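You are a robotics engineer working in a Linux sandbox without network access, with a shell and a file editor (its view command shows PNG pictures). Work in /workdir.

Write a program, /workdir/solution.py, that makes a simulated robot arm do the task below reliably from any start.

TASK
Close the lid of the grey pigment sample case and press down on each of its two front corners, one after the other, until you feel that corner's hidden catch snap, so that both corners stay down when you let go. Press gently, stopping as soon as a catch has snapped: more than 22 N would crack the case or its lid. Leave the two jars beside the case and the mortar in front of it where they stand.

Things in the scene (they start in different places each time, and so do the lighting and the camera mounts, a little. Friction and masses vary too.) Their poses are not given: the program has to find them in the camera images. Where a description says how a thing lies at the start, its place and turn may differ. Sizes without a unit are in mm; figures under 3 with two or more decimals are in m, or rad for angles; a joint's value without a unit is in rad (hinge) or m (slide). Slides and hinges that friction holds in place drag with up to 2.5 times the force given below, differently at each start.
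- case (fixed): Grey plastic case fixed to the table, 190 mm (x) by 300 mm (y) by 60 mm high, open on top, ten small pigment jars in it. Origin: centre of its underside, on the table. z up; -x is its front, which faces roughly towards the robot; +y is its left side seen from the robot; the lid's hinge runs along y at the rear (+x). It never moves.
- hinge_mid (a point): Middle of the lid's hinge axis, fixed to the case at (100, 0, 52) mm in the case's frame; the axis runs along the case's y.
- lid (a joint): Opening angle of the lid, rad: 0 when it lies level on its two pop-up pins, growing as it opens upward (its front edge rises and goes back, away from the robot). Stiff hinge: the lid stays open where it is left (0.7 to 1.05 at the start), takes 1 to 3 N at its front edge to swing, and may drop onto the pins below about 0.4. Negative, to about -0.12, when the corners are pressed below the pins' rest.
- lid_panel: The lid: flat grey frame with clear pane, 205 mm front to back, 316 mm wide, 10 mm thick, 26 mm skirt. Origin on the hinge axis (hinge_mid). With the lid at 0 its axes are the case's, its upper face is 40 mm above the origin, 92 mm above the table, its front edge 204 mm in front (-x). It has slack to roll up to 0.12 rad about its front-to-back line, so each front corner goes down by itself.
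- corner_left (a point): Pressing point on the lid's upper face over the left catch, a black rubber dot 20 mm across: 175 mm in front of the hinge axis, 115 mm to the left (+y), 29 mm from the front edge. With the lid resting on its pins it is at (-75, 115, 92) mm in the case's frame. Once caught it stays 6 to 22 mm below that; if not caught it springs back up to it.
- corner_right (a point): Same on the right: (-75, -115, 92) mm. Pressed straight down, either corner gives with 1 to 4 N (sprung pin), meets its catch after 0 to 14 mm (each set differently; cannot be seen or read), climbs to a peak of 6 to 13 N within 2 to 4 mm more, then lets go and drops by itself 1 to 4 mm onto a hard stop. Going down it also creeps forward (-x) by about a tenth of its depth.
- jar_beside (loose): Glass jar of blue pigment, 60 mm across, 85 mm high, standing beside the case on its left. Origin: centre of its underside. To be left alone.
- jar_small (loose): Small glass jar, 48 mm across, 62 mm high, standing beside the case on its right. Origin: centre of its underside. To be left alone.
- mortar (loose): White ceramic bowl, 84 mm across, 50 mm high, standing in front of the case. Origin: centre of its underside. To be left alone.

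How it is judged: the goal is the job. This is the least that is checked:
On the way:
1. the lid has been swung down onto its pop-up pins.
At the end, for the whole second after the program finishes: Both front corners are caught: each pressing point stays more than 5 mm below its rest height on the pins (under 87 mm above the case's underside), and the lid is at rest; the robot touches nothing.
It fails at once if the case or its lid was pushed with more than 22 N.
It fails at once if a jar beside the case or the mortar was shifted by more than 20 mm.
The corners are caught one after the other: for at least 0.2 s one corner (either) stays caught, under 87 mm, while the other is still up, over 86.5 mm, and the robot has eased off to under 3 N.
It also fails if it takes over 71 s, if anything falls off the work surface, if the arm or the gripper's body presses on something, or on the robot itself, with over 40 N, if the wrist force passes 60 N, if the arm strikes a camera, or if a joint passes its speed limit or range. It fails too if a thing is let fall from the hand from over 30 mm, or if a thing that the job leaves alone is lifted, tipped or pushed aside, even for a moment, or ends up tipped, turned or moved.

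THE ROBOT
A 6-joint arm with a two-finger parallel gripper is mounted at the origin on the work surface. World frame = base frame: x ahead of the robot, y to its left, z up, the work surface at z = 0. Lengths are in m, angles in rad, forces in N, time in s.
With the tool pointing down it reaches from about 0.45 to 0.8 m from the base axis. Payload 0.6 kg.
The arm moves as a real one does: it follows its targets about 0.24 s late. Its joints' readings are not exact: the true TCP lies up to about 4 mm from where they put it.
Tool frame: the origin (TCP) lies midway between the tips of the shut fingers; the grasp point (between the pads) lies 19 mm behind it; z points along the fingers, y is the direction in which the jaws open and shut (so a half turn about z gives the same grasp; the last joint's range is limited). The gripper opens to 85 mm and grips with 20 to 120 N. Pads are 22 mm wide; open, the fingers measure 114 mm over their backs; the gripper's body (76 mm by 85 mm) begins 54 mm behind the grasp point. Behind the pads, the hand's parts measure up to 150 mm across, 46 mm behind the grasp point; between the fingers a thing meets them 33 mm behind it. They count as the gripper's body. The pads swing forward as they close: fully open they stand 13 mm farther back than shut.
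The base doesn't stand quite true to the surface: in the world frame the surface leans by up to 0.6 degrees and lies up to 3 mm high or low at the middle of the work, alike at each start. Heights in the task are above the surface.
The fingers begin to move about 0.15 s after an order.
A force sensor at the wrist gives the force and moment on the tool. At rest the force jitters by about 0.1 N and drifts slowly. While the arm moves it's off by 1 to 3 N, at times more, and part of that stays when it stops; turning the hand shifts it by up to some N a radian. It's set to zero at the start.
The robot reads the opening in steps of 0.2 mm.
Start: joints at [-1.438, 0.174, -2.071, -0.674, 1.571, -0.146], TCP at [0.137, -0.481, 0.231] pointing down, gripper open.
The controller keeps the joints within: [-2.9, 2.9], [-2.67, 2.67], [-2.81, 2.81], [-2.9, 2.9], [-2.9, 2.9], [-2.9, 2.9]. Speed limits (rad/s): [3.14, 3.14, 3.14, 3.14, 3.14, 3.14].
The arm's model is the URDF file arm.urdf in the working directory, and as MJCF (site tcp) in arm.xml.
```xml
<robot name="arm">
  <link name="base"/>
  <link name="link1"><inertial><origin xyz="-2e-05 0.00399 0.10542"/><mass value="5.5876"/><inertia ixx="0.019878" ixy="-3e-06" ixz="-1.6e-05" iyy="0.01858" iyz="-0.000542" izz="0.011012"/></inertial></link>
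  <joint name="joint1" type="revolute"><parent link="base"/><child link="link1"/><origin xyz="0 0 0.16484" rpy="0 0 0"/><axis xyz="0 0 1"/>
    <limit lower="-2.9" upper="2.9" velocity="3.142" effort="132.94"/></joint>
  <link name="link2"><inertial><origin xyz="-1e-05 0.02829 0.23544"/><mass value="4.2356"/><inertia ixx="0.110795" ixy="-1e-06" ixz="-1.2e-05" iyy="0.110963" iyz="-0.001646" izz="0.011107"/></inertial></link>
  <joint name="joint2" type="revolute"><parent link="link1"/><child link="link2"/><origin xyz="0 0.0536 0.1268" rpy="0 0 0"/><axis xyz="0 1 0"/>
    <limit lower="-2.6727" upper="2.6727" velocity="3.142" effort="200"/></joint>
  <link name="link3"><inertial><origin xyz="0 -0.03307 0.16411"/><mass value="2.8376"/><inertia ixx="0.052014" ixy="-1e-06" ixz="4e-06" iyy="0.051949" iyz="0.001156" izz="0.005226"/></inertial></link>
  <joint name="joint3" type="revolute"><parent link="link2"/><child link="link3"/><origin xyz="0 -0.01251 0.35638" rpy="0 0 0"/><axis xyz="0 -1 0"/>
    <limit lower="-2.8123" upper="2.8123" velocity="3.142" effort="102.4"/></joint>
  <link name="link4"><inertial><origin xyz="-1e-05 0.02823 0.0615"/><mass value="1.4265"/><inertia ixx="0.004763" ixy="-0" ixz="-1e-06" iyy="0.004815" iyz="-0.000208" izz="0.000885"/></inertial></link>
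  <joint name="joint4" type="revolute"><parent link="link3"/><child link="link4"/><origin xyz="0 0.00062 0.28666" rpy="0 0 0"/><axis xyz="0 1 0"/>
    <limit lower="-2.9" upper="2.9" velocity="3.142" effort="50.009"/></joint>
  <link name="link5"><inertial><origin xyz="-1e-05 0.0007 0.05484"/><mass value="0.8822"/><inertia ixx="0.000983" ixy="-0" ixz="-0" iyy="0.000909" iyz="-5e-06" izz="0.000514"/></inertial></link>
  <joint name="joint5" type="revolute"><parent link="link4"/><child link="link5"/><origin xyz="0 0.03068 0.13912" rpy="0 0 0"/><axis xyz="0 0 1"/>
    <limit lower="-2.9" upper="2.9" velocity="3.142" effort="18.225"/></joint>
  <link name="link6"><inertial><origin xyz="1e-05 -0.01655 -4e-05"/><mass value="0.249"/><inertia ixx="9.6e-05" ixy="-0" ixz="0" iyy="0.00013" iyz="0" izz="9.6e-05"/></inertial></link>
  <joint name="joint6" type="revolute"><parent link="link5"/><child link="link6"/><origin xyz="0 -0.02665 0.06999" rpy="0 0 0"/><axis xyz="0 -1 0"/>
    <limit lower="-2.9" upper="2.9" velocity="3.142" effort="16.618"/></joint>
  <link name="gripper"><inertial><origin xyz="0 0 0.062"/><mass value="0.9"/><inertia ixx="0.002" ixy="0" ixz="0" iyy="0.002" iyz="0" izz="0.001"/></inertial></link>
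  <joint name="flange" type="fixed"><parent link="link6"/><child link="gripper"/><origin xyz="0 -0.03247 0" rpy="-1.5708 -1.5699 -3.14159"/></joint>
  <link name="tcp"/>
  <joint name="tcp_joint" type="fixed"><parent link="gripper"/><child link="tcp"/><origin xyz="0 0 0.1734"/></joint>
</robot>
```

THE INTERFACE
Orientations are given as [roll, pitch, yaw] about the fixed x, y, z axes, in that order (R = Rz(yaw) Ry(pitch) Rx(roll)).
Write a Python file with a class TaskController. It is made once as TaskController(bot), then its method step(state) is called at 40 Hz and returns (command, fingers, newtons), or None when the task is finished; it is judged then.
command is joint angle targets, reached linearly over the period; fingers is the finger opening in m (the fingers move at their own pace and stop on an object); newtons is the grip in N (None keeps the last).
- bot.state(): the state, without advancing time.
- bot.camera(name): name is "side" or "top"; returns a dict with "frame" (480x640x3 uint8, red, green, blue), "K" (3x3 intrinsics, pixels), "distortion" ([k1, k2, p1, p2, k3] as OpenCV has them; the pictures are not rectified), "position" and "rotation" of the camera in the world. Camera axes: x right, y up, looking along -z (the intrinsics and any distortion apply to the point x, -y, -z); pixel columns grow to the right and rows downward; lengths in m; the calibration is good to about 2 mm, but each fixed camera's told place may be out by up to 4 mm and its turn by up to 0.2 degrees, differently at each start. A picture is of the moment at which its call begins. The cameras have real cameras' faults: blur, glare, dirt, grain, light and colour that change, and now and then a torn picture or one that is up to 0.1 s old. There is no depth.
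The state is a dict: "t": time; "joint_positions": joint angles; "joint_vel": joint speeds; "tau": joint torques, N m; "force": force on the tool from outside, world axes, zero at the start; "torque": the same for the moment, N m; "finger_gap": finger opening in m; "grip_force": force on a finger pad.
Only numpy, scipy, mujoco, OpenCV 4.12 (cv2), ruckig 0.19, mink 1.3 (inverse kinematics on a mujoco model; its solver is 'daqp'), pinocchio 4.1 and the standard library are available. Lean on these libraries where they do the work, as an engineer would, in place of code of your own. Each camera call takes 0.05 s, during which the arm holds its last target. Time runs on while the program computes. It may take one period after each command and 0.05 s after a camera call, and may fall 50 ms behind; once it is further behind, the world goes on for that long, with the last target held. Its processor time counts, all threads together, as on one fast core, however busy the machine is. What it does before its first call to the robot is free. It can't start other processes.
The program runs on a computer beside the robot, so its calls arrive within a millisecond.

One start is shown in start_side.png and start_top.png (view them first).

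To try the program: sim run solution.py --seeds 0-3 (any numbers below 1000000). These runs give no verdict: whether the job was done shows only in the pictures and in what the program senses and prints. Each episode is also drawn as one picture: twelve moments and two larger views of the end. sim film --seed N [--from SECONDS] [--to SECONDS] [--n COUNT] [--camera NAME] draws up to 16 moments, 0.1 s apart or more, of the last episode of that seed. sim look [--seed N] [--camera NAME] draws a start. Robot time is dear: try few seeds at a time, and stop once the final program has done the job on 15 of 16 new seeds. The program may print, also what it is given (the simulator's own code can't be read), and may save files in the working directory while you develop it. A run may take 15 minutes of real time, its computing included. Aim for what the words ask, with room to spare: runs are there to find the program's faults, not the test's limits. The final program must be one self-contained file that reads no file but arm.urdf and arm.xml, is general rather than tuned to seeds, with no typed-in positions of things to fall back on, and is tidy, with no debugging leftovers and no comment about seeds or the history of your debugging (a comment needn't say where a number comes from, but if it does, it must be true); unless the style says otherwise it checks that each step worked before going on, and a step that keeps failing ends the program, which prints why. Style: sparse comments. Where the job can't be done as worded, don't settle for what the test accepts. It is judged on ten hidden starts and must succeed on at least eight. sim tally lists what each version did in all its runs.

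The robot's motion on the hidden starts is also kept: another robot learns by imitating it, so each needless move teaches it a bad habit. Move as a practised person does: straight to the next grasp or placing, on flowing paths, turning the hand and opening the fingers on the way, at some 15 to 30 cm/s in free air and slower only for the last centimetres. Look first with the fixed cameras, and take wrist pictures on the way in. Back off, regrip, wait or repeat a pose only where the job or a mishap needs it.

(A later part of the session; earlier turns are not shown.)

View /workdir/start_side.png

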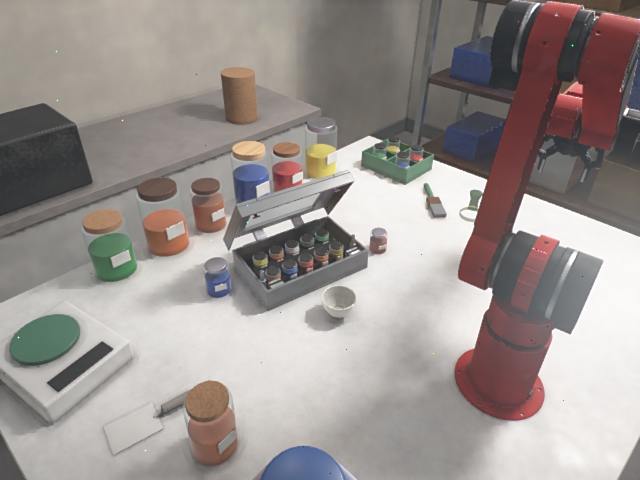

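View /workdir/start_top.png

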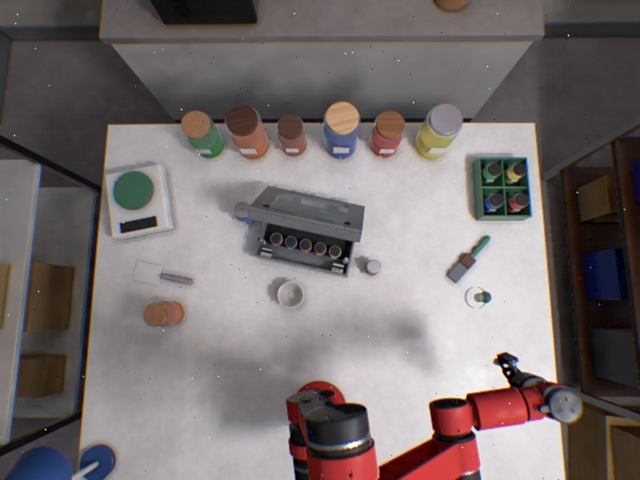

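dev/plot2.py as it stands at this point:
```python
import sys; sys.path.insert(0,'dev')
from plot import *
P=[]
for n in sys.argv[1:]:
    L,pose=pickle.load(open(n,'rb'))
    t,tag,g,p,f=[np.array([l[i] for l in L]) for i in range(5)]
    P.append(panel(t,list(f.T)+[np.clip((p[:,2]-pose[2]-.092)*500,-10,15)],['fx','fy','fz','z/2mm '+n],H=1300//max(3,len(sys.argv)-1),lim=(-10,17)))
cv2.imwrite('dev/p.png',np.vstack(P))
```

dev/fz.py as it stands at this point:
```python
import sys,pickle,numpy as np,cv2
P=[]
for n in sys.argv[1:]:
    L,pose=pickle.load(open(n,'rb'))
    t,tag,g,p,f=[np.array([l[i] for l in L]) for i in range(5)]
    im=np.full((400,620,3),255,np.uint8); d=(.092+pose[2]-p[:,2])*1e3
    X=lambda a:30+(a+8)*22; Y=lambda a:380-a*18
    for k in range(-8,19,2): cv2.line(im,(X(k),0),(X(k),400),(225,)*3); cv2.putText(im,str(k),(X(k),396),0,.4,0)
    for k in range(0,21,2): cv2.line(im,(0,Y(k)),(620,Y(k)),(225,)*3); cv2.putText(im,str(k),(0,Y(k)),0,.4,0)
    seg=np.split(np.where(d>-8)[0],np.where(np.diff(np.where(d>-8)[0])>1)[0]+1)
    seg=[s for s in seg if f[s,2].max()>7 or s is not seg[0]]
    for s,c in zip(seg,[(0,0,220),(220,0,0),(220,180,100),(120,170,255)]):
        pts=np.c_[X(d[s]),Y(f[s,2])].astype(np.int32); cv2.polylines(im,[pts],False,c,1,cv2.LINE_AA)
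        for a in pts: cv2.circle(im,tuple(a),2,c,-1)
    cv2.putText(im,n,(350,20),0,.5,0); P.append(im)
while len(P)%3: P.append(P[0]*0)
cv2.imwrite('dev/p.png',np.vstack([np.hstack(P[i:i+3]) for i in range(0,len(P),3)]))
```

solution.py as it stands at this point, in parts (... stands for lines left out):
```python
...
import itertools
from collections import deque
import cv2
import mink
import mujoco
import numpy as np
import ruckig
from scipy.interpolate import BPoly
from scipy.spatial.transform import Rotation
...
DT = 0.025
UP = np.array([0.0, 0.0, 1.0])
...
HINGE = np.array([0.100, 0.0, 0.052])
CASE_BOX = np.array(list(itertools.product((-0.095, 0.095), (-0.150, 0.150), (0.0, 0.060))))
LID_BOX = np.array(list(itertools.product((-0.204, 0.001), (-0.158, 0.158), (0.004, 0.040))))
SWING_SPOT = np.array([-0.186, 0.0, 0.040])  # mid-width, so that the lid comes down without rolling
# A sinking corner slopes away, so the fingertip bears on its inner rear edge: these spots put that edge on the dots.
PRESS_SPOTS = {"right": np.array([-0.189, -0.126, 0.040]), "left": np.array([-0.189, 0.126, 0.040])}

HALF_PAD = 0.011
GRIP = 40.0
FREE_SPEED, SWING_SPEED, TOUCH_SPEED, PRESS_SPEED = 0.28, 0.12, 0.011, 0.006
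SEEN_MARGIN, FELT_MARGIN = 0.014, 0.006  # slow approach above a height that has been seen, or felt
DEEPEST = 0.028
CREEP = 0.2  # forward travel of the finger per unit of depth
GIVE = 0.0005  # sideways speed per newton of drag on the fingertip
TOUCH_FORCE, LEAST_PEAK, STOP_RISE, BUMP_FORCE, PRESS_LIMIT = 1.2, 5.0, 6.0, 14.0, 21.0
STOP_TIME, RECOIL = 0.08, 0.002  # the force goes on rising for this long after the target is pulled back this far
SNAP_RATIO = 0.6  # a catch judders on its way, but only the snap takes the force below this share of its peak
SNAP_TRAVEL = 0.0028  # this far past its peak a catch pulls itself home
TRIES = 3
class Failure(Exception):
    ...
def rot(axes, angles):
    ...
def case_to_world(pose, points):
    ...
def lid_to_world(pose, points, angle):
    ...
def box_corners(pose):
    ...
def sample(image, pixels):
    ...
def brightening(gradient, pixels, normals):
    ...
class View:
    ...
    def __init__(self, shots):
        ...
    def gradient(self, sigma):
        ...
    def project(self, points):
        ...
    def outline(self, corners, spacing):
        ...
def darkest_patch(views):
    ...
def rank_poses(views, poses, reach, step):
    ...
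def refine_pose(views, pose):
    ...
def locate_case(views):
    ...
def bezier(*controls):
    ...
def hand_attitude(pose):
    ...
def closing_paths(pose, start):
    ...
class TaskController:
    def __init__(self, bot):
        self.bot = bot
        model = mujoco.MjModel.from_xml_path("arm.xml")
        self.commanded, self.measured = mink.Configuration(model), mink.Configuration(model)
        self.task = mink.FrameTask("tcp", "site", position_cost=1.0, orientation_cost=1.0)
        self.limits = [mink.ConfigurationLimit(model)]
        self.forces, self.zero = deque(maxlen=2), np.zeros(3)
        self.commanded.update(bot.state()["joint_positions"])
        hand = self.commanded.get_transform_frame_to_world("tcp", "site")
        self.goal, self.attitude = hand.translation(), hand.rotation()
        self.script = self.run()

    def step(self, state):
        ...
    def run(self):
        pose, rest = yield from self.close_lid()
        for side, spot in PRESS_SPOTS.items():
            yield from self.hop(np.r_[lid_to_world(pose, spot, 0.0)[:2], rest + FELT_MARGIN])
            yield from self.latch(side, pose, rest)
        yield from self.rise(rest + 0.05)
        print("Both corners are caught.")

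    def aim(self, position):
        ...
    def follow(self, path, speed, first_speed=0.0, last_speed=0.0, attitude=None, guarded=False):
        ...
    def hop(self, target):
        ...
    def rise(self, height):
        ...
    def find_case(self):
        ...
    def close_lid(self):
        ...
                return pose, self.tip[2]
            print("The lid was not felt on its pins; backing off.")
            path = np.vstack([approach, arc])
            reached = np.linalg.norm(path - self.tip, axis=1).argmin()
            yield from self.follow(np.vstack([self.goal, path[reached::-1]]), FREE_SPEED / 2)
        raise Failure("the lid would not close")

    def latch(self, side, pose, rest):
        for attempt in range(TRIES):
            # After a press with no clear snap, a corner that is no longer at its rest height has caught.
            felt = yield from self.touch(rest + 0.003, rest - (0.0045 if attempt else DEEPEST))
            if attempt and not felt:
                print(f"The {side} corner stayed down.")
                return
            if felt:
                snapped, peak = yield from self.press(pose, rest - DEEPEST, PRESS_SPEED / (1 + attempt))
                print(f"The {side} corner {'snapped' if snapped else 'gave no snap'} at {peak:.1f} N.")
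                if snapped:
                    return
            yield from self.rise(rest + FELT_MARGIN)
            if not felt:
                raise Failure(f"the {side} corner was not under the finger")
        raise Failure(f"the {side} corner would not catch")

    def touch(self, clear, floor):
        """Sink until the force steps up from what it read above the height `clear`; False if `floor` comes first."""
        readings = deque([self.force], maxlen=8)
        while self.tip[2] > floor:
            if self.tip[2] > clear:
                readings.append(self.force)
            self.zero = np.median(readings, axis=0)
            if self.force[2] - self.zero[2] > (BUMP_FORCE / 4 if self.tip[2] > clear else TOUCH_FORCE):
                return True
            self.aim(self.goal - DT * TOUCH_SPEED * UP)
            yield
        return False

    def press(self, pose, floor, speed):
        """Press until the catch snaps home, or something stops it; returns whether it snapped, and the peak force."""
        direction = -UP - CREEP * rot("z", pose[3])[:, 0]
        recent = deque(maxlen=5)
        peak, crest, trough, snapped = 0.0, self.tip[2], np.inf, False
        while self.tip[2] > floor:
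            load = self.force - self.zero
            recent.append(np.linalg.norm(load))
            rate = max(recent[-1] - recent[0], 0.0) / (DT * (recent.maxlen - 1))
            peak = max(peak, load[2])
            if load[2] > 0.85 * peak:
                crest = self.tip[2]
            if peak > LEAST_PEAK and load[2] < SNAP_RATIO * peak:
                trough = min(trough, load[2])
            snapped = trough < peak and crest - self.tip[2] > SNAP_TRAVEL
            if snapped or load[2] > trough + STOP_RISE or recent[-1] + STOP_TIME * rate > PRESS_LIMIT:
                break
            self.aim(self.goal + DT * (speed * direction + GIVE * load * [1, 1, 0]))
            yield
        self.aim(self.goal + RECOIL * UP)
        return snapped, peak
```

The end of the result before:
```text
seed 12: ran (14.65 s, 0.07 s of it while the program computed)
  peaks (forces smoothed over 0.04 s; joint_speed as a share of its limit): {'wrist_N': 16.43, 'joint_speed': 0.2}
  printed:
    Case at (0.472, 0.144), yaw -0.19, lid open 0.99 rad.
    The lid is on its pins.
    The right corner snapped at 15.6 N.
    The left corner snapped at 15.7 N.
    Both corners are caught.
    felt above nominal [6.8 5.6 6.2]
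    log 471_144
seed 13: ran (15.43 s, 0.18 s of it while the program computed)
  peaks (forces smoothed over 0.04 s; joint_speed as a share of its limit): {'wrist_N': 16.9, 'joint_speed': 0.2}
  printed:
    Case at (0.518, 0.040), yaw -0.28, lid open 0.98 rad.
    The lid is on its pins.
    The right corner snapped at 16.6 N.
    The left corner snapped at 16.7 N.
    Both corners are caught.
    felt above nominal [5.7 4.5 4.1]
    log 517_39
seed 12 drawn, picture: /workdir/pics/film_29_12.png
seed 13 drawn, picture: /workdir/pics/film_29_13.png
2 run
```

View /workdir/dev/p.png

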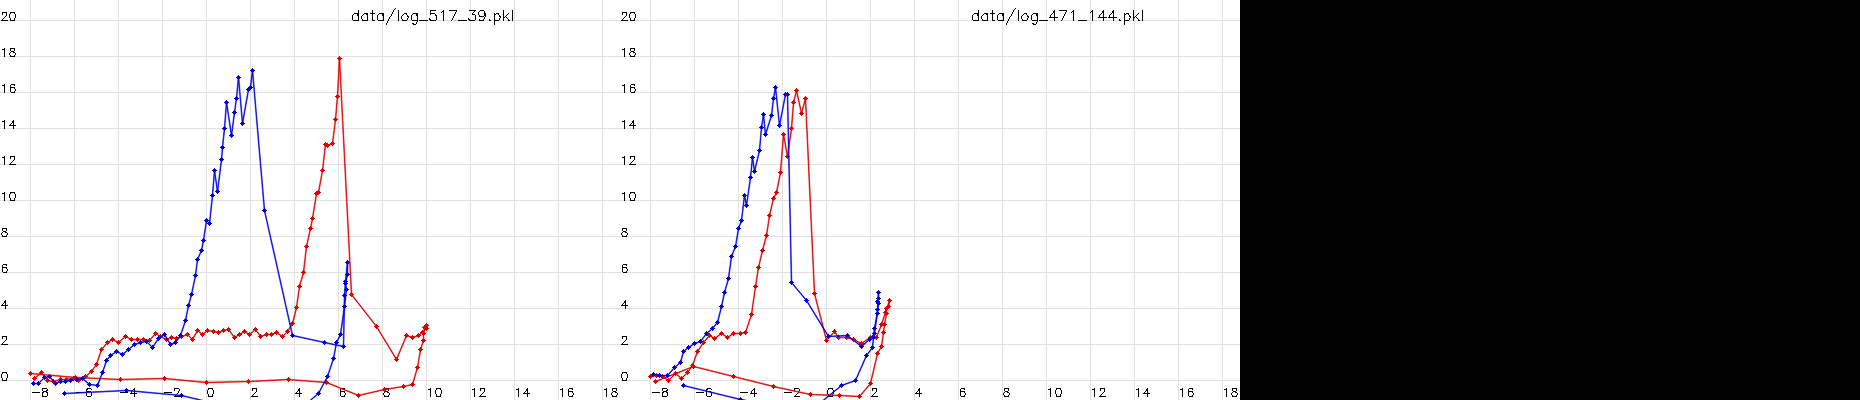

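```bash
cd /workdir; python - <<'E'
s=open('solution.py').read()
def rep(a,b):
    global s
    assert s.count(a)==1,a
    s=s.replace(a,b)
def cut(a,b,new):
    global s
    i=s.index(a); j=s.index(b,i) if b else len(s)
    s=s[:i]+new+s[j:]
cut('    def latch(',None,'''    def latch(self, side, pose, rest):
        if not (yield from self.touch(rest + FELT_MARGIN / 2, rest - DEEPEST)):
            yield from self.rise(rest + PARK_HEIGHT)
            raise Failure(f"the {side} corner was not under the finger")
        contact = self.tip[2]
        for attempt in range(1, TRIES + 1):
            snapped, peak = yield from self.press(pose, rest - DEEPEST, PRESS_SPEED / attempt)
            outcome = "snapped" if snapped else "gave no clear snap"
            print(f"The {side} corner {outcome}: peak {peak:.1f} N, {1000 * (rest - self.tip[2]):.1f} mm down.")
            if snapped:
                return
            yield from self.rise(rest + FELT_MARGIN)
            if not (yield from self.touch(rest + FELT_MARGIN / 2, contact - CAUGHT_DEPTH)):
                print(f"The {side} corner stayed down.")
                return
        yield from self.rise(rest + PARK_HEIGHT)
        raise Failure(f"the {side} corner would not catch")

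    def touch(self, clear, floor):
        """Sink until the force steps up from what it read above the height `clear`; False if `floor` comes first."""
        readings = deque([self.force], maxlen=8)
        while self.tip[2] > floor:
            settling = self.tip[2] > clear
            if settling:
                readings.append(self.force)
            self.zero = np.median(readings, axis=0)
            if self.force[2] - self.zero[2] > TOUCH_FORCE * (3 if settling else 1):
                return True
            self.aim(self.goal - DT * TOUCH_SPEED * UP)
            yield
        return False

    def press(self, pose, floor, catch_speed):
        """Press until the catch snaps home or something stops it; returns whether it snapped, and the peak force."""
        direction = -UP - CREEP * rot("z", pose[3])[:, 0]
        recent = deque(maxlen=5)
        peak, peak_height, trough, snapped = 0.0, self.tip[2], np.inf, False
        while self.tip[2] > floor:
            load = self.force - self.zero
            recent.append(np.linalg.norm(load))
            rate = max(recent[-1] - recent[0], 0.0) / (DT * (recent.maxlen - 1))
            peak = max(peak, load[2])
            if load[2] > 0.85 * peak:
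                peak_height = self.tip[2]
            if peak > LEAST_PEAK and load[2] < SNAP_RATIO * peak:
                trough = min(trough, load[2])
            snapped = trough < peak and peak_height - self.tip[2] > SNAP_TRAVEL
            if snapped or load[2] > trough + STOP_RISE or recent[-1] + STOP_TIME * rate > PRESS_LIMIT:
                break
            speed = np.interp(peak, (LEAST_PEAK / 2, LEAST_PEAK), (TOUCH_SPEED, catch_speed))
            self.aim(self.goal + DT * (speed * direction + GIVE * load * [1, 1, 0]))
            yield
        self.aim(self.goal + RECOIL * UP)
        return snapped, peak
''')
rep("DEEPEST = 0.028\n","CAUGHT_DEPTH, DEEPEST, PARK_HEIGHT = 0.0045, 0.028, 0.05\n")
rep("self.rise(rest + 0.05)","self.rise(rest + PARK_HEIGHT)")
rep("        self.forces, self.zero = deque(maxlen=2), np.zeros(3)\n","")
rep("        self.script =","        self.tip, self.force, self.zero = self.goal, np.zeros(3), np.zeros(3)\n        self.forces = deque(maxlen=2)\n        self.script =")
open('solution.py','w').write(s)
E
sed -n '1,42p;160,300p' solution.py; awk 'length>120' solution.py; sim run solution.py --seeds 100-103
```

```text
"""Close the pigment case's lid and press its two front corners until their catches snap."""
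import itertools
from collections import deque

import cv2
import mink
import mujoco
import numpy as np
import ruckig
from scipy.interpolate import BPoly
from scipy.spatial.transform import Rotation

cv2.setNumThreads(1)

DT = 0.025
UP = np.array([0.0, 0.0, 1.0])

# A pose of the case is (x, y, z, yaw, lid angle). LID_BOX, SWING_SPOT and PRESS_SPOTS are in the lid's frame.
HINGE = np.array([0.100, 0.0, 0.052])
CASE_BOX = np.array(list(itertools.product((-0.095, 0.095), (-0.150, 0.150), (0.0, 0.060))))
LID_BOX = np.array(list(itertools.product((-0.204, 0.001), (-0.158, 0.158), (0.004, 0.040))))
SWING_SPOT = np.array([-0.186, 0.0, 0.040])  # mid-width, so that the lid comes down without rolling
# A sinking corner slopes away, so the fingertip bears on its inner rear edge: these spots put that edge on the dots.
PRESS_SPOTS = {"right": np.array([-0.189, -0.126, 0.040]), "left": np.array([-0.189, 0.126, 0.040])}

HALF_PAD = 0.011
GRIP = 40.0
FREE_SPEED, SWING_SPEED, TOUCH_SPEED, PRESS_SPEED = 0.28, 0.12, 0.011, 0.006
SEEN_MARGIN, FELT_MARGIN = 0.014, 0.006  # slow approach above a height that has been seen, or felt
CAUGHT_DEPTH, DEEPEST, PARK_HEIGHT = 0.0045, 0.028, 0.05
CREEP = 0.2  # forward travel of the finger per unit of depth
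GIVE = 0.0005  # sideways speed per newton of drag on the fingertip
TOUCH_FORCE, LEAST_PEAK, STOP_RISE, BUMP_FORCE, PRESS_LIMIT = 1.2, 5.0, 6.0, 14.0, 21.0
STOP_TIME, RECOIL = 0.08, 0.002  # the force goes on rising for this long after the target is pulled back this far
SNAP_RATIO = 0.6  # a catch judders on its way, but only the snap takes the force below this share of its peak
SNAP_TRAVEL = 0.0028  # this far past its peak a catch pulls itself home
TRIES = 3


class Failure(Exception):
    pass

            misses.append(miss * trust)
            shares.append(np.mean(found & (np.abs(miss) <= 1)))
        state = state + np.linalg.lstsq(np.vstack(rows), np.concatenate(misses), rcond=None)[0]
    return state[:5], shares


def locate_case(views):
    x, y = darkest_patch(views)
    turns = itertools.product(np.arange(-0.56, 0.57, 0.08), (0.72, 0.87, 1.02))
    rough = rank_poses(views, [(x, y, 0.0, yaw, angle) for yaw, angle in turns], 0.048, 0.008)[0]
    rough = refine_pose(views, rough)[0]
    poses = rank_poses(views, [(*rough[:4], angle) for angle in np.arange(0.0, 1.2, 0.04)], 0.008, 0.004)
    return max((refine_pose(views, pose) for pose in poses[:3]), key=lambda fit: sum(fit[1]))


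def bezier(*controls):
    return BPoly(np.array(controls)[:, None], [0, 1])(np.linspace(0, 1, 300))


def hand_attitude(pose):
    """Jaws along the hinge, pointing down, but leant back if the case is so near that the elbow would fold up."""
    nearest = min(np.hypot(*lid_to_world(pose, spot, 0.0)[:2]) for spot in PRESS_SPOTS.values())
    return mink.SO3.from_rpy_radians(np.pi, np.interp(nearest, [0.34, 0.41], [0.25, 0.0]), pose[3])


def closing_paths(pose, start):
    """A curve over the lid's front edge to just behind it, and the arc that swings the lid nearly shut."""
    rearward = HALF_PAD * rot("z", pose[3])[:, 0]  # it is the fingertip's front edge that meets the sloping lid
    angles = np.linspace(pose[4] + 0.1, SEEN_MARGIN / -SWING_SPOT[0], 100)
    arc = np.array([lid_to_world(pose, SWING_SPOT, angle) + rearward for angle in angles])
    behind = (arc[0] - arc[1]) / np.linalg.norm(arc[0] - arc[1])
    crest = arc[0] + 0.02 * behind + 0.11 * UP
    halfway = (start + crest) / 2
    halfway[:2] *= np.hypot(*start[:2]) / min(np.hypot(*halfway[:2]), np.hypot(*start[:2]))
    halfway[2] = max(halfway[2], crest[2] - 0.02)
    return bezier(start, halfway, crest, arc[0] + 0.035 * behind, arc[0]), arc


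class TaskController:
    def __init__(self, bot):
        self.bot = bot
        model = mujoco.MjModel.from_xml_path("arm.xml")
        self.commanded, self.measured = mink.Configuration(model), mink.Configuration(model)
        self.task = mink.FrameTask("tcp", "site", position_cost=1.0, orientation_cost=1.0)
        self.limits = [mink.ConfigurationLimit(model)]
        self.commanded.update(bot.state()["joint_positions"])
        hand = self.commanded.get_transform_frame_to_world("tcp", "site")
        self.goal, self.attitude = hand.translation(), hand.rotation()
        self.tip, self.force, self.zero = self.goal, np.zeros(3), np.zeros(3)
        self.forces = deque(maxlen=2)
        self.script = self.run()

    def step(self, state):
        self.measured.update(state["joint_positions"])
        self.tip = self.measured.get_transform_frame_to_world("tcp", "site").translation()
        self.forces.append(np.array(state["force"]))
        self.force = np.mean(self.forces, axis=0)
        try:
            next(self.script)
        except StopIteration:
            return None
        except Failure as failure:
            print(f"Stopped: {failure}")
            return None
        return self.commanded.q, 0.0, GRIP

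    def run(self):
        pose, rest = yield from self.close_lid()
        for side, spot in PRESS_SPOTS.items():
            yield from self.hop(np.r_[lid_to_world(pose, spot, 0.0)[:2], rest + FELT_MARGIN])
            yield from self.latch(side, pose, rest)
        yield from self.rise(rest + PARK_HEIGHT)
        print("Both corners are caught.")

    def aim(self, position):
        self.goal = position
        self.task.set_target(mink.SE3.from_rotation_and_translation(self.attitude, position))
        for _ in range(2):
            velocity = mink.solve_ik(self.commanded, [self.task], DT, "daqp", damping=1e-5, limits=self.limits)
            self.commanded.integrate_inplace(velocity, DT)

    def follow(self, path, speed, first_speed=0.0, last_speed=0.0, attitude=None, guarded=False):
        """Run along a polyline, turning the hand on the way; a guarded move returns False at a bump."""
        distances = np.r_[0, np.cumsum(np.linalg.norm(np.diff(path, axis=0), axis=1))]
        request, timing = ruckig.InputParameter(1), ruckig.Trajectory(1)
        request.current_position, request.target_position = [0.0], [distances[-1]]
        request.current_velocity, request.target_velocity = [first_speed], [last_speed]
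        request.max_velocity, request.max_acceleration, request.max_jerk = [speed], [0.6], [4.0]
        ruckig.Ruckig(1).calculate(request, timing)
        first_attitude = self.attitude
        for part in np.linspace(0, 1, int(timing.duration / DT) + 2)[1:]:
            if guarded and np.linalg.norm(self.force) > BUMP_FORCE:
                return False
            distance = timing.at_time(part * timing.duration)[0][0]
            if attitude is not None:
                self.attitude = first_attitude.interpolate(attitude, part ** 2 * (3 - 2 * part))
            self.aim(np.array([np.interp(distance, distances, axis) for axis in path.T]))
            yield
        return True

    def hop(self, target):
        crest = target[2] + 0.01 + 0.1 * np.linalg.norm(target - self.goal)
        path = bezier(self.goal, (*self.goal[:2], crest), (*target[:2], crest), target)
        yield from self.follow(path, FREE_SPEED, TOUCH_SPEED, TOUCH_SPEED)

    def rise(self, height):
        yield from self.follow(np.array([self.goal, (*self.goal[:2], height)]), FREE_SPEED, TOUCH_SPEED)
        for _ in range(int(1 / DT)):
            if self.tip[2] > height - 0.002:
                return
            yield

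    def find_case(self):
        for _ in range(TRIES):
            pose, shares = locate_case([View([self.bot.camera(name) for _ in range(3)]) for name in ("top", "side")])
            if sum(shares) > 0.9:
                print(f"Case at ({pose[0]:.3f}, {pose[1]:.3f}), yaw {pose[3]:.2f}, lid open {pose[4]:.2f} rad.")
                return pose
        raise Failure("the case was not found in the pictures")

    def close_lid(self):
        """Swing the lid down until its pins are felt; returns the case's pose and the height of the resting lid."""
        for _ in range(TRIES):
            pose = self.find_case()
            rest = lid_to_world(pose, SWING_SPOT, 0.0)[2]
            approach, arc = closing_paths(pose, self.goal)
            if ((yield from self.follow(approach, FREE_SPEED, 0.0, SWING_SPEED, hand_attitude(pose), guarded=True))
                    and (yield from self.follow(arc, SWING_SPEED, SWING_SPEED, TOUCH_SPEED, guarded=True))
                    and (yield from self.touch(rest + 0.011, rest - 0.010))):
                print("The lid is on its pins.")
                return pose, self.tip[2]
            print("The lid was not felt on its pins; backing off.")
            path = np.vstack([approach, arc])
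            reached = np.linalg.norm(path - self.tip, axis=1).argmin()
            yield from self.follow(np.vstack([self.goal, path[reached::-1]]), FREE_SPEED / 2)
        raise Failure("the lid would not close")

    def latch(self, side, pose, rest):
        if not (yield from self.touch(rest + FELT_MARGIN / 2, rest - DEEPEST)):
            yield from self.rise(rest + PARK_HEIGHT)
            raise Failure(f"the {side} corner was not under the finger")
seed 100: ran (16.0 s, 0.17 s of it while the program computed)
  peaks (forces smoothed over 0.04 s; joint_speed as a share of its limit): {'wrist_N': 16.07, 'joint_speed': 0.2}
  printed:
    Case at (0.569, 0.064), yaw -0.16, lid open 0.95 rad.
    The lid is on its pins.
    The right corner snapped: peak 14.2 N, 11.6 mm down.
    The left corner snapped: peak 15.8 N, 16.3 mm down.
    Both corners are caught.
seed 101: ran (15.77 s, 0.23 s of it while the program computed)
  peaks (forces smoothed over 0.04 s; joint_speed as a share of its limit): {'wrist_N': 13.03, 'joint_speed': 0.2}
  printed:
    Case at (0.542, 0.114), yaw 0.25, lid open 0.92 rad.
    The lid is on its pins.
    The right corner snapped: peak 11.3 N, 12.6 mm down.
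    The left corner snapped: peak 12.1 N, 10.8 mm down.
    Both corners are caught.
seed 102: ran (15.33 s, 0.21 s of it while the program computed)
  peaks (forces smoothed over 0.04 s; joint_speed as a share of its limit): {'wrist_N': 12.75, 'joint_speed': 0.18}
  printed:
    Case at (0.597, -0.155), yaw 0.06, lid open 0.83 rad.
    The lid is on its pins.
    The right corner snapped: peak 10.9 N, 8.7 mm down.
    The left corner snapped: peak 12.6 N, 17.2 mm down.
    Both corners are caught.
seed 103: ran (15.76 s, 0.26 s of it while the program computed)
  peaks (forces smoothed over 0.04 s; joint_speed as a share of its limit): {'wrist_N': 12.91, 'joint_speed': 0.2}
  printed:
    Case at (0.564, 0.049), yaw 0.21, lid open 0.80 rad.
    The lid is on its pins.
    The right corner snapped: peak 11.6 N, 15.6 mm down.
    The left corner snapped: peak 12.5 N, 11.6 mm down.
    Both corners are caught.
seed 100 drawn, picture: /workdir/pics/film_33_100.png
seed 101 drawn, picture: /workdir/pics/film_33_101.png
seed 102 drawn, picture: /workdir/pics/film_33_102.png
seed 103 drawn, picture: /workdir/pics/film_33_103.png
4 run
```

View /workdir/pics/film_33_101.png

```bash
cd /workdir; sim run solution.py --seeds 104-109 | grep -v -e drawn -e 'on its pins'
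```

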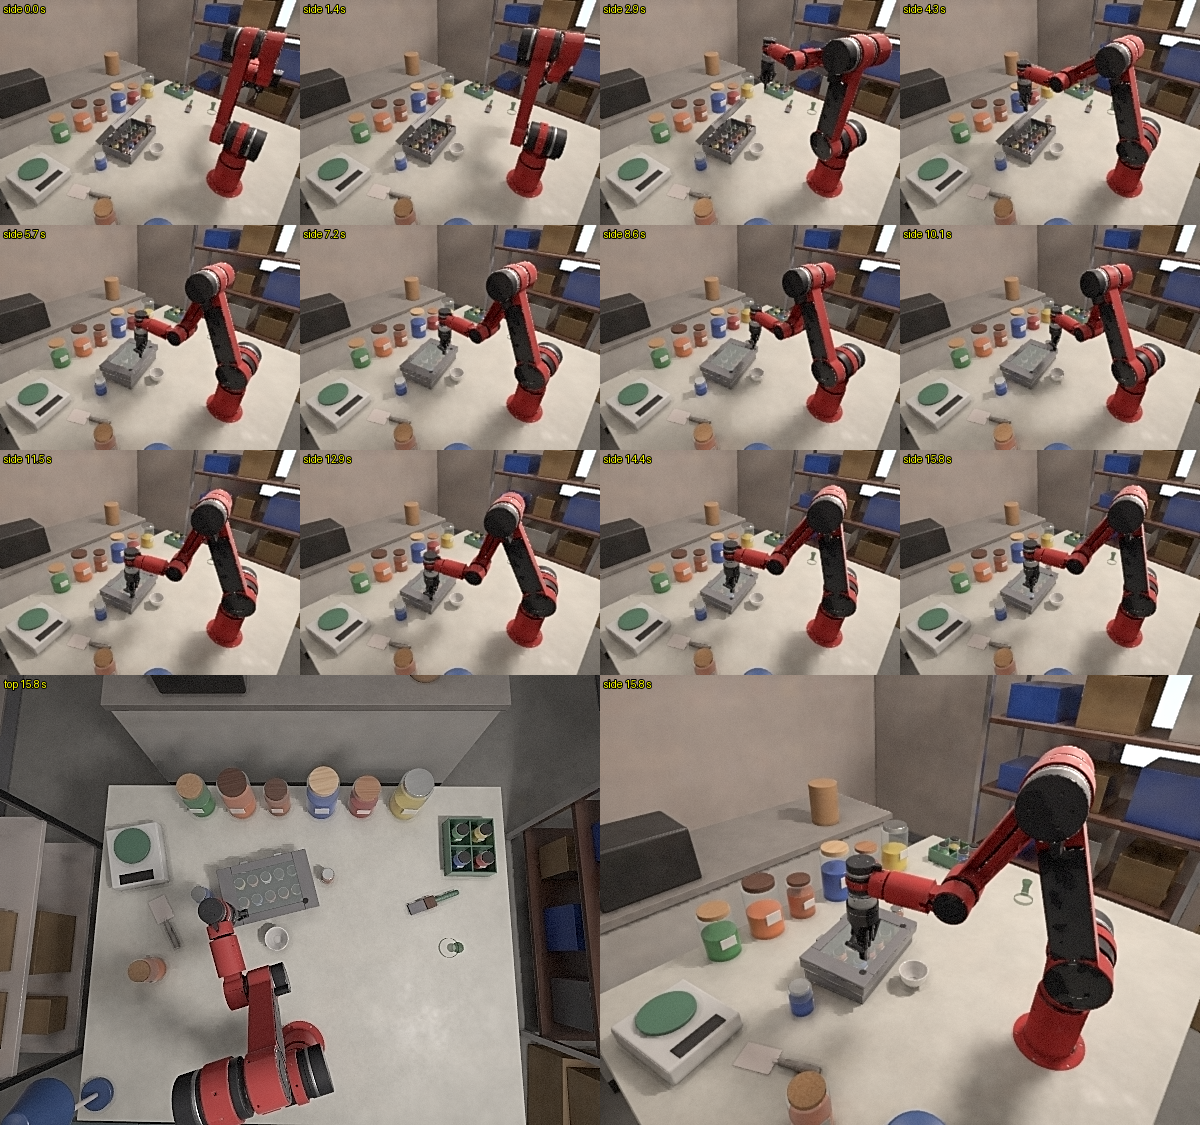

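```text
seed 104: ran (15.87 s, 0.17 s of it while the program computed)
  peaks (forces smoothed over 0.04 s; joint_speed as a share of its limit): {'wrist_N': 16.31, 'joint_speed': 0.24}
  printed:
    Case at (0.493, 0.021), yaw 0.14, lid open 0.80 rad.
    The right corner snapped: peak 13.9 N, 15.9 mm down.
    The left corner snapped: peak 15.7 N, 16.7 mm down.
    Both corners are caught.
seed 105: ran (16.13 s, 0.18 s of it while the program computed)
  peaks (forces smoothed over 0.04 s; joint_speed as a share of its limit): {'wrist_N': 14.81, 'joint_speed': 0.2}
  printed:
    Case at (0.525, 0.141), yaw 0.00, lid open 0.92 rad.
    The right corner snapped: peak 14.3 N, 16.1 mm down.
    The left corner snapped: peak 15.0 N, 12.3 mm down.
    Both corners are caught.
seed 106: ran (15.42 s, 0.14 s of it while the program computed)
  peaks (forces smoothed over 0.04 s; joint_speed as a share of its limit): {'wrist_N': 15.31, 'joint_speed': 0.24}
  printed:
    Case at (0.486, -0.046), yaw 0.05, lid open 0.87 rad.
    The right corner snapped: peak 12.4 N, 11.9 mm down.
    The left corner snapped: peak 15.4 N, 16.4 mm down.
    Both corners are caught.
seed 107: ran (14.06 s, 0.13 s of it while the program computed)
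  peaks (forces smoothed over 0.04 s; joint_speed as a share of its limit): {'wrist_N': 14.95, 'joint_speed': 0.21}
  printed:
    Case at (0.507, -0.095), yaw 0.14, lid open 0.76 rad.
    The right corner snapped: peak 12.8 N, 11.5 mm down.
    The left corner snapped: peak 13.5 N, 6.2 mm down.
    Both corners are caught.
seed 108: ran (14.39 s, 0.14 s of it while the program computed)
  peaks (forces smoothed over 0.04 s; joint_speed as a share of its limit): {'wrist_N': 14.19, 'joint_speed': 0.21}
  printed:
    Case at (0.502, -0.025), yaw -0.09, lid open 0.83 rad.
    The right corner snapped: peak 12.0 N, 10.0 mm down.
    The left corner snapped: peak 13.7 N, 7.5 mm down.
    Both corners are caught.
seed 109: ran (15.05 s, 0.15 s of it while the program computed)
  peaks (forces smoothed over 0.04 s; joint_speed as a share of its limit): {'wrist_N': 15.96, 'joint_speed': 0.24}
  printed:
    Case at (0.518, -0.109), yaw 0.17, lid open 1.01 rad.
    The right corner snapped: peak 11.6 N, 6.7 mm down.
    The left corner snapped: peak 15.7 N, 15.8 mm down.
    Both corners are caught.
6 run
```

```bash
cd /workdir; sim run solution.py --seeds 110-115 | grep -v -e 'on its pins'; cat solution.py dev/logger.py > dev/exp6.py; for s in 107 109; do sim run dev/exp6.py --seeds $s | grep -e seed -e PROBE -e felt; done
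```

```text
seed 110: ran (15.87 s, 0.28 s of it while the program computed)
  peaks (forces smoothed over 0.04 s; joint_speed as a share of its limit): {'wrist_N': 14.93, 'joint_speed': 0.2}
  printed:
    Case at (0.542, 0.051), yaw -0.00, lid open 0.78 rad.
    The right corner snapped: peak 12.1 N, 11.6 mm down.
    The left corner snapped: peak 14.5 N, 17.6 mm down.
    Both corners are caught.
seed 111: ran (13.93 s, 0.33 s of it while the program computed)
  peaks (forces smoothed over 0.04 s; joint_speed as a share of its limit): {'wrist_N': 13.42, 'joint_speed': 0.22}
  printed:
    Case at (0.469, -0.075), yaw -0.13, lid open 0.75 rad.
    The right corner snapped: peak 10.2 N, 7.4 mm down.
    The left corner snapped: peak 12.5 N, 7.2 mm down.
    Both corners are caught.
seed 112: ran (15.39 s, 0.14 s of it while the program computed)
  peaks (forces smoothed over 0.04 s; joint_speed as a share of its limit): {'wrist_N': 12.32, 'joint_speed': 0.21}
  printed:
    Case at (0.473, 0.178), yaw -0.29, lid open 0.84 rad.
    The right corner snapped: peak 12.3 N, 17.6 mm down.
    The left corner snapped: peak 10.1 N, 5.5 mm down.
    Both corners are caught.
seed 113: ran (20.52 s, 0.15 s of it while the program computed)
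  peaks (forces smoothed over 0.04 s; joint_speed as a share of its limit): {'wrist_N': 20.24, 'joint_speed': 0.22}
  printed:
    Case at (0.513, -0.178), yaw 0.06, lid open 0.99 rad.
    The right corner snapped: peak 15.4 N, 12.3 mm down.
    The left corner gave no clear snap: peak 17.5 N, 10.8 mm down.
    The left corner gave no clear snap: peak 19.9 N, 11.4 mm down.
    The left corner stayed down.
    Both corners are caught.
seed 114: ran (14.74 s, 0.14 s of it while the program computed)
  peaks (forces smoothed over 0.04 s; joint_speed as a share of its limit): {'wrist_N': 12.89, 'joint_speed': 0.2}
  printed:
    Case at (0.461, 0.076), yaw -0.29, lid open 0.88 rad.
    The right corner snapped: peak 11.8 N, 11.5 mm down.
    The left corner snapped: peak 12.4 N, 9.2 mm down.
    Both corners are caught.
seed 115: ran (15.56 s, 0.16 s of it while the program computed)
  peaks (forces smoothed over 0.04 s; joint_speed as a share of its limit): {'wrist_N': 12.95, 'joint_speed': 0.2}
  printed:
    Case at (0.559, 0.069), yaw 0.19, lid open 0.77 rad.
    The right corner snapped: peak 10.6 N, 12.3 mm down.
    The left corner snapped: peak 12.8 N, 15.2 mm down.
    Both corners are caught.
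seed 110 drawn, picture: /workdir/pics/film_45_110.png
seed 111 drawn, picture: /workdir/pics/film_45_111.png
seed 112 drawn, picture: /workdir/pics/film_45_112.png
seed 113 drawn, picture: /workdir/pics/film_45_113.png
seed 114 drawn, picture: /workdir/pics/film_45_114.png
seed 115 drawn, picture: /workdir/pics/film_45_115.png
6 run
seed 107: ran (21.96 s, 0.13 s of it while the program computed)
    PROBE left 6.4 mm below pins
    PROBE right 12.0 mm below pins
    felt above nominal [5.  4.3 4.7]
seed 107 drawn, picture: /workdir/pics/film_46_107.png
seed 109: ran (23.62 s, 0.15 s of it while the program computed)
    PROBE left 16.0 mm below pins
    PROBE right 7.2 mm below pins
    felt above nominal [5.  4.5 4.6]
seed 109 drawn, picture: /workdir/pics/film_47_109.png
```

```bash
cd /workdir; sim run dev/exp6.py --seeds 112-113 | grep -v drawn; python dev/plot2.py $(ls -t data/log_*|head -2); cp dev/p.png dev/p2.png; sed -i 's/(120,170,255)\]/(120,170,255),(0,160,0),(160,0,160),(0,0,0)]/' dev/fz.py; python dev/fz.py $(ls -t data/log_*|head -2)
```

View /workdir/dev/p.png

View /workdir/dev/p2.png

```text
seed 112: ran (24.13 s, 0.23 s of it while the program computed)
  peaks (forces smoothed over 0.04 s; joint_speed as a share of its limit): {'wrist_N': 12.35, 'joint_speed': 0.21}
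  printed:
    Case at (0.473, 0.178), yaw -0.29, lid open 0.84 rad.
    The lid is on its pins.
    The right corner snapped: peak 12.4 N, 17.3 mm down.
    The left corner snapped: peak 10.5 N, 5.2 mm down.
    Both corners are caught.
    PROBE left 5.8 mm below pins
    PROBE right 17.5 mm below pins
    felt above nominal [5.5 4.  7. ]
    log 472_178
seed 113: ran (29.62 s, 0.15 s of it while the program computed)
  peaks (forces smoothed over 0.04 s; joint_speed as a share of its limit): {'wrist_N': 20.24, 'joint_speed': 0.22}
  printed:
    Case at (0.513, -0.178), yaw 0.06, lid open 0.99 rad.
    The lid is on its pins.
    The right corner snapped: peak 15.4 N, 12.3 mm down.
    The left corner gave no clear snap: peak 17.5 N, 10.8 mm down.
    The left corner gave no clear snap: peak 19.9 N, 11.4 mm down.
    The left corner stayed down.
    Both corners are caught.
    PROBE left 14.5 mm below pins
    PROBE right 12.2 mm below pins
    felt above nominal [ 4.1  3.3  2.9  1.2 -1.7]
    log 513_-177
2 run
```

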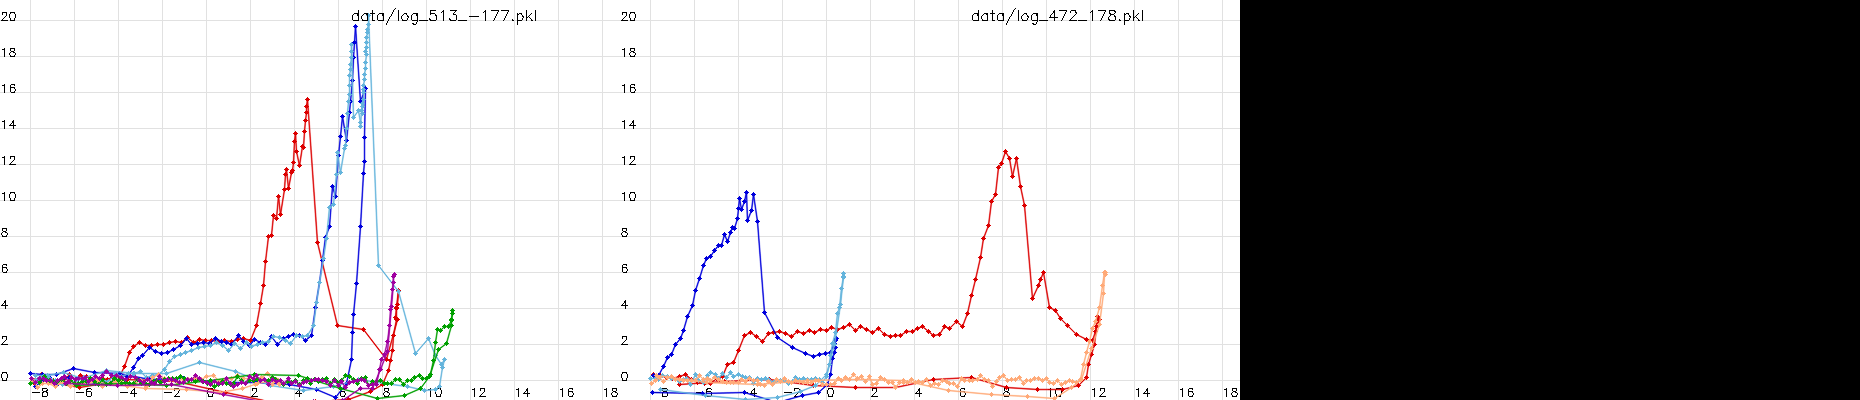

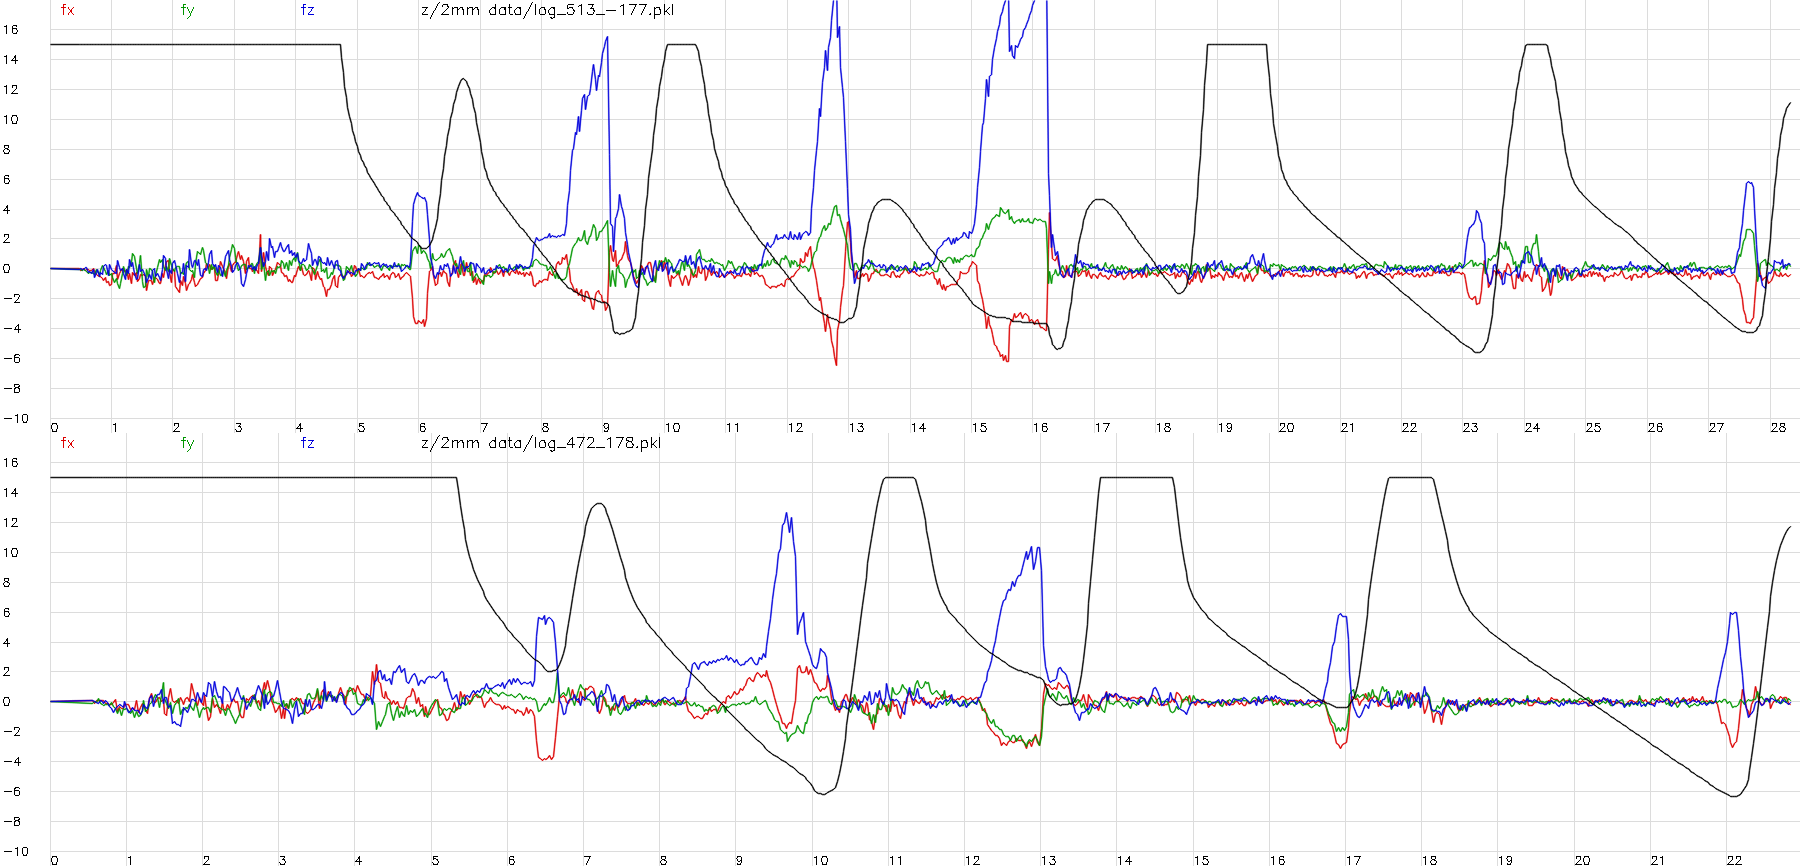

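```bash
cd /workdir; rm -rf log_549.pkl __pycache__; sim tally; ls
```

View /workdir/pics/film_45_112.png

```text
version 1, dev/grab.py: 14 runs, on seeds 0-13; peak wrist force 0 N, highest fall 0 mm, largest shift of a thing to be left alone 0 mm
version 2, dev/exp0.py: 1 runs, on seeds 1; peak wrist force 16 N, highest fall 0 mm, largest shift of a thing to be left alone 0 mm
version 3, dev/exp1.py: 3 runs, on seeds 5,10-11; peak wrist force 16 N, highest fall 0 mm, largest shift of a thing to be left alone 0 mm
version 4, dev/exp2.py: 3 runs, on seeds 5,11-12; peak wrist force 18 N, highest fall 0 mm, largest shift of a thing to be left alone 0 mm
version 5, dev/exp3.py: 2 runs, on seeds 11-12; peak wrist force 18 N, highest fall 0 mm, largest shift of a thing to be left alone 0 mm
version 6, dev/exp4.py: 4 runs, on seeds 11-14; peak wrist force 17 N, highest fall 0 mm, largest shift of a thing to be left alone 0 mm
version 7, dev/exp5.py: 2 runs, on seeds 12-13; peak wrist force 17 N, highest fall 0 mm, largest shift of a thing to be left alone 0 mm
version 8, solution.py as it stands: 16 runs, on seeds 100-115; peak wrist force 20 N, highest fall 0 mm, largest shift of a thing to be left alone 0 mm
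version 9, dev/exp6.py: 4 runs, on seeds 107,109,112-113; peak wrist force 20 N, highest fall 0 mm, largest shift of a thing to be left alone 0 mm
arm.urdf
arm.xml
data
dev
pics
solution.py
start_side.png
start_top.png
```

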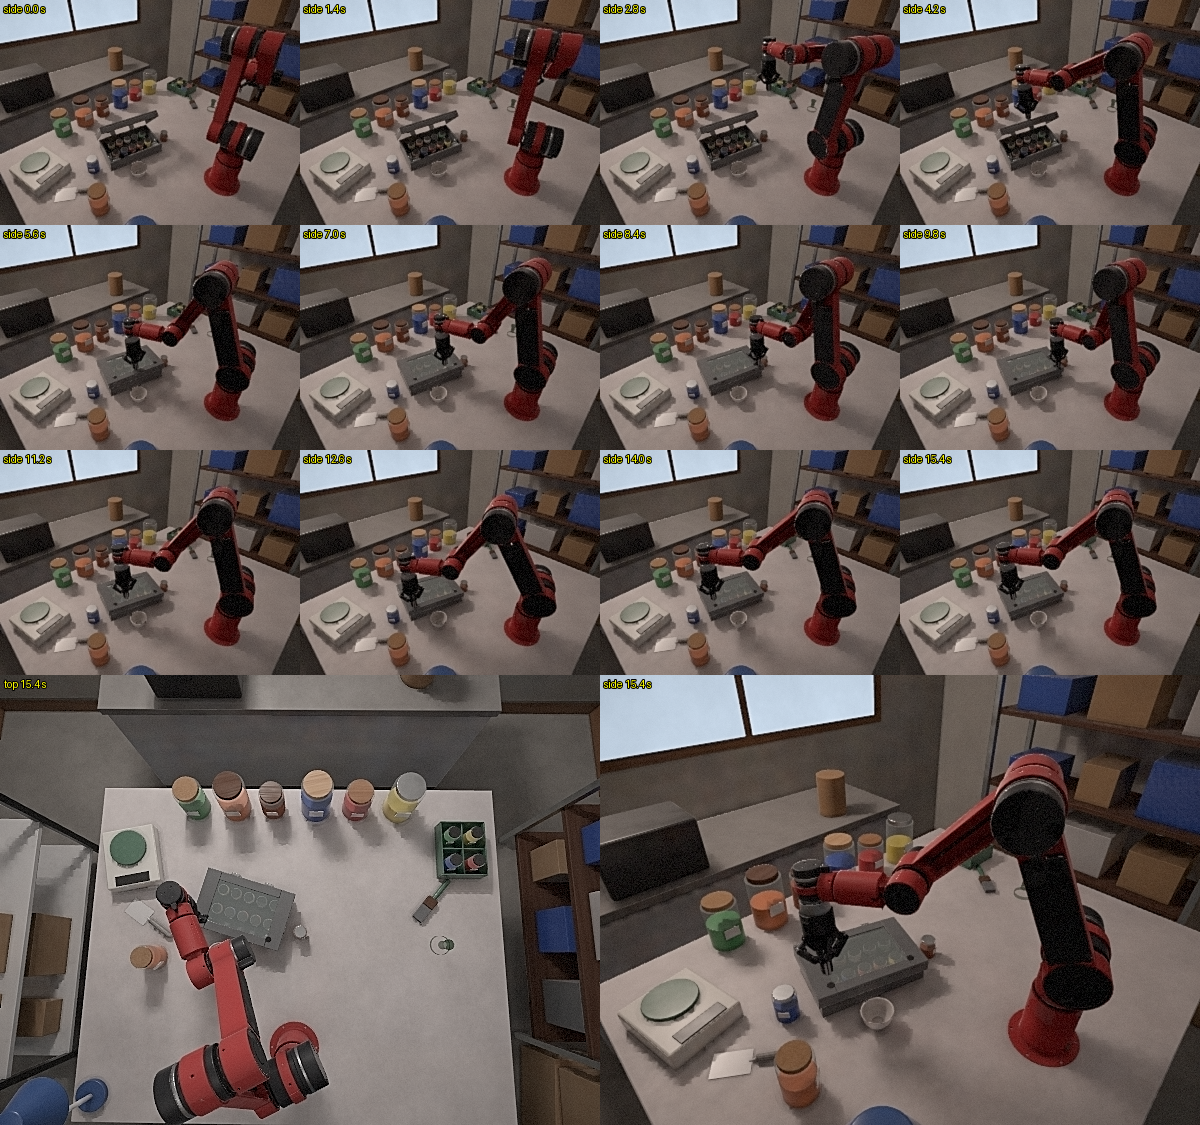

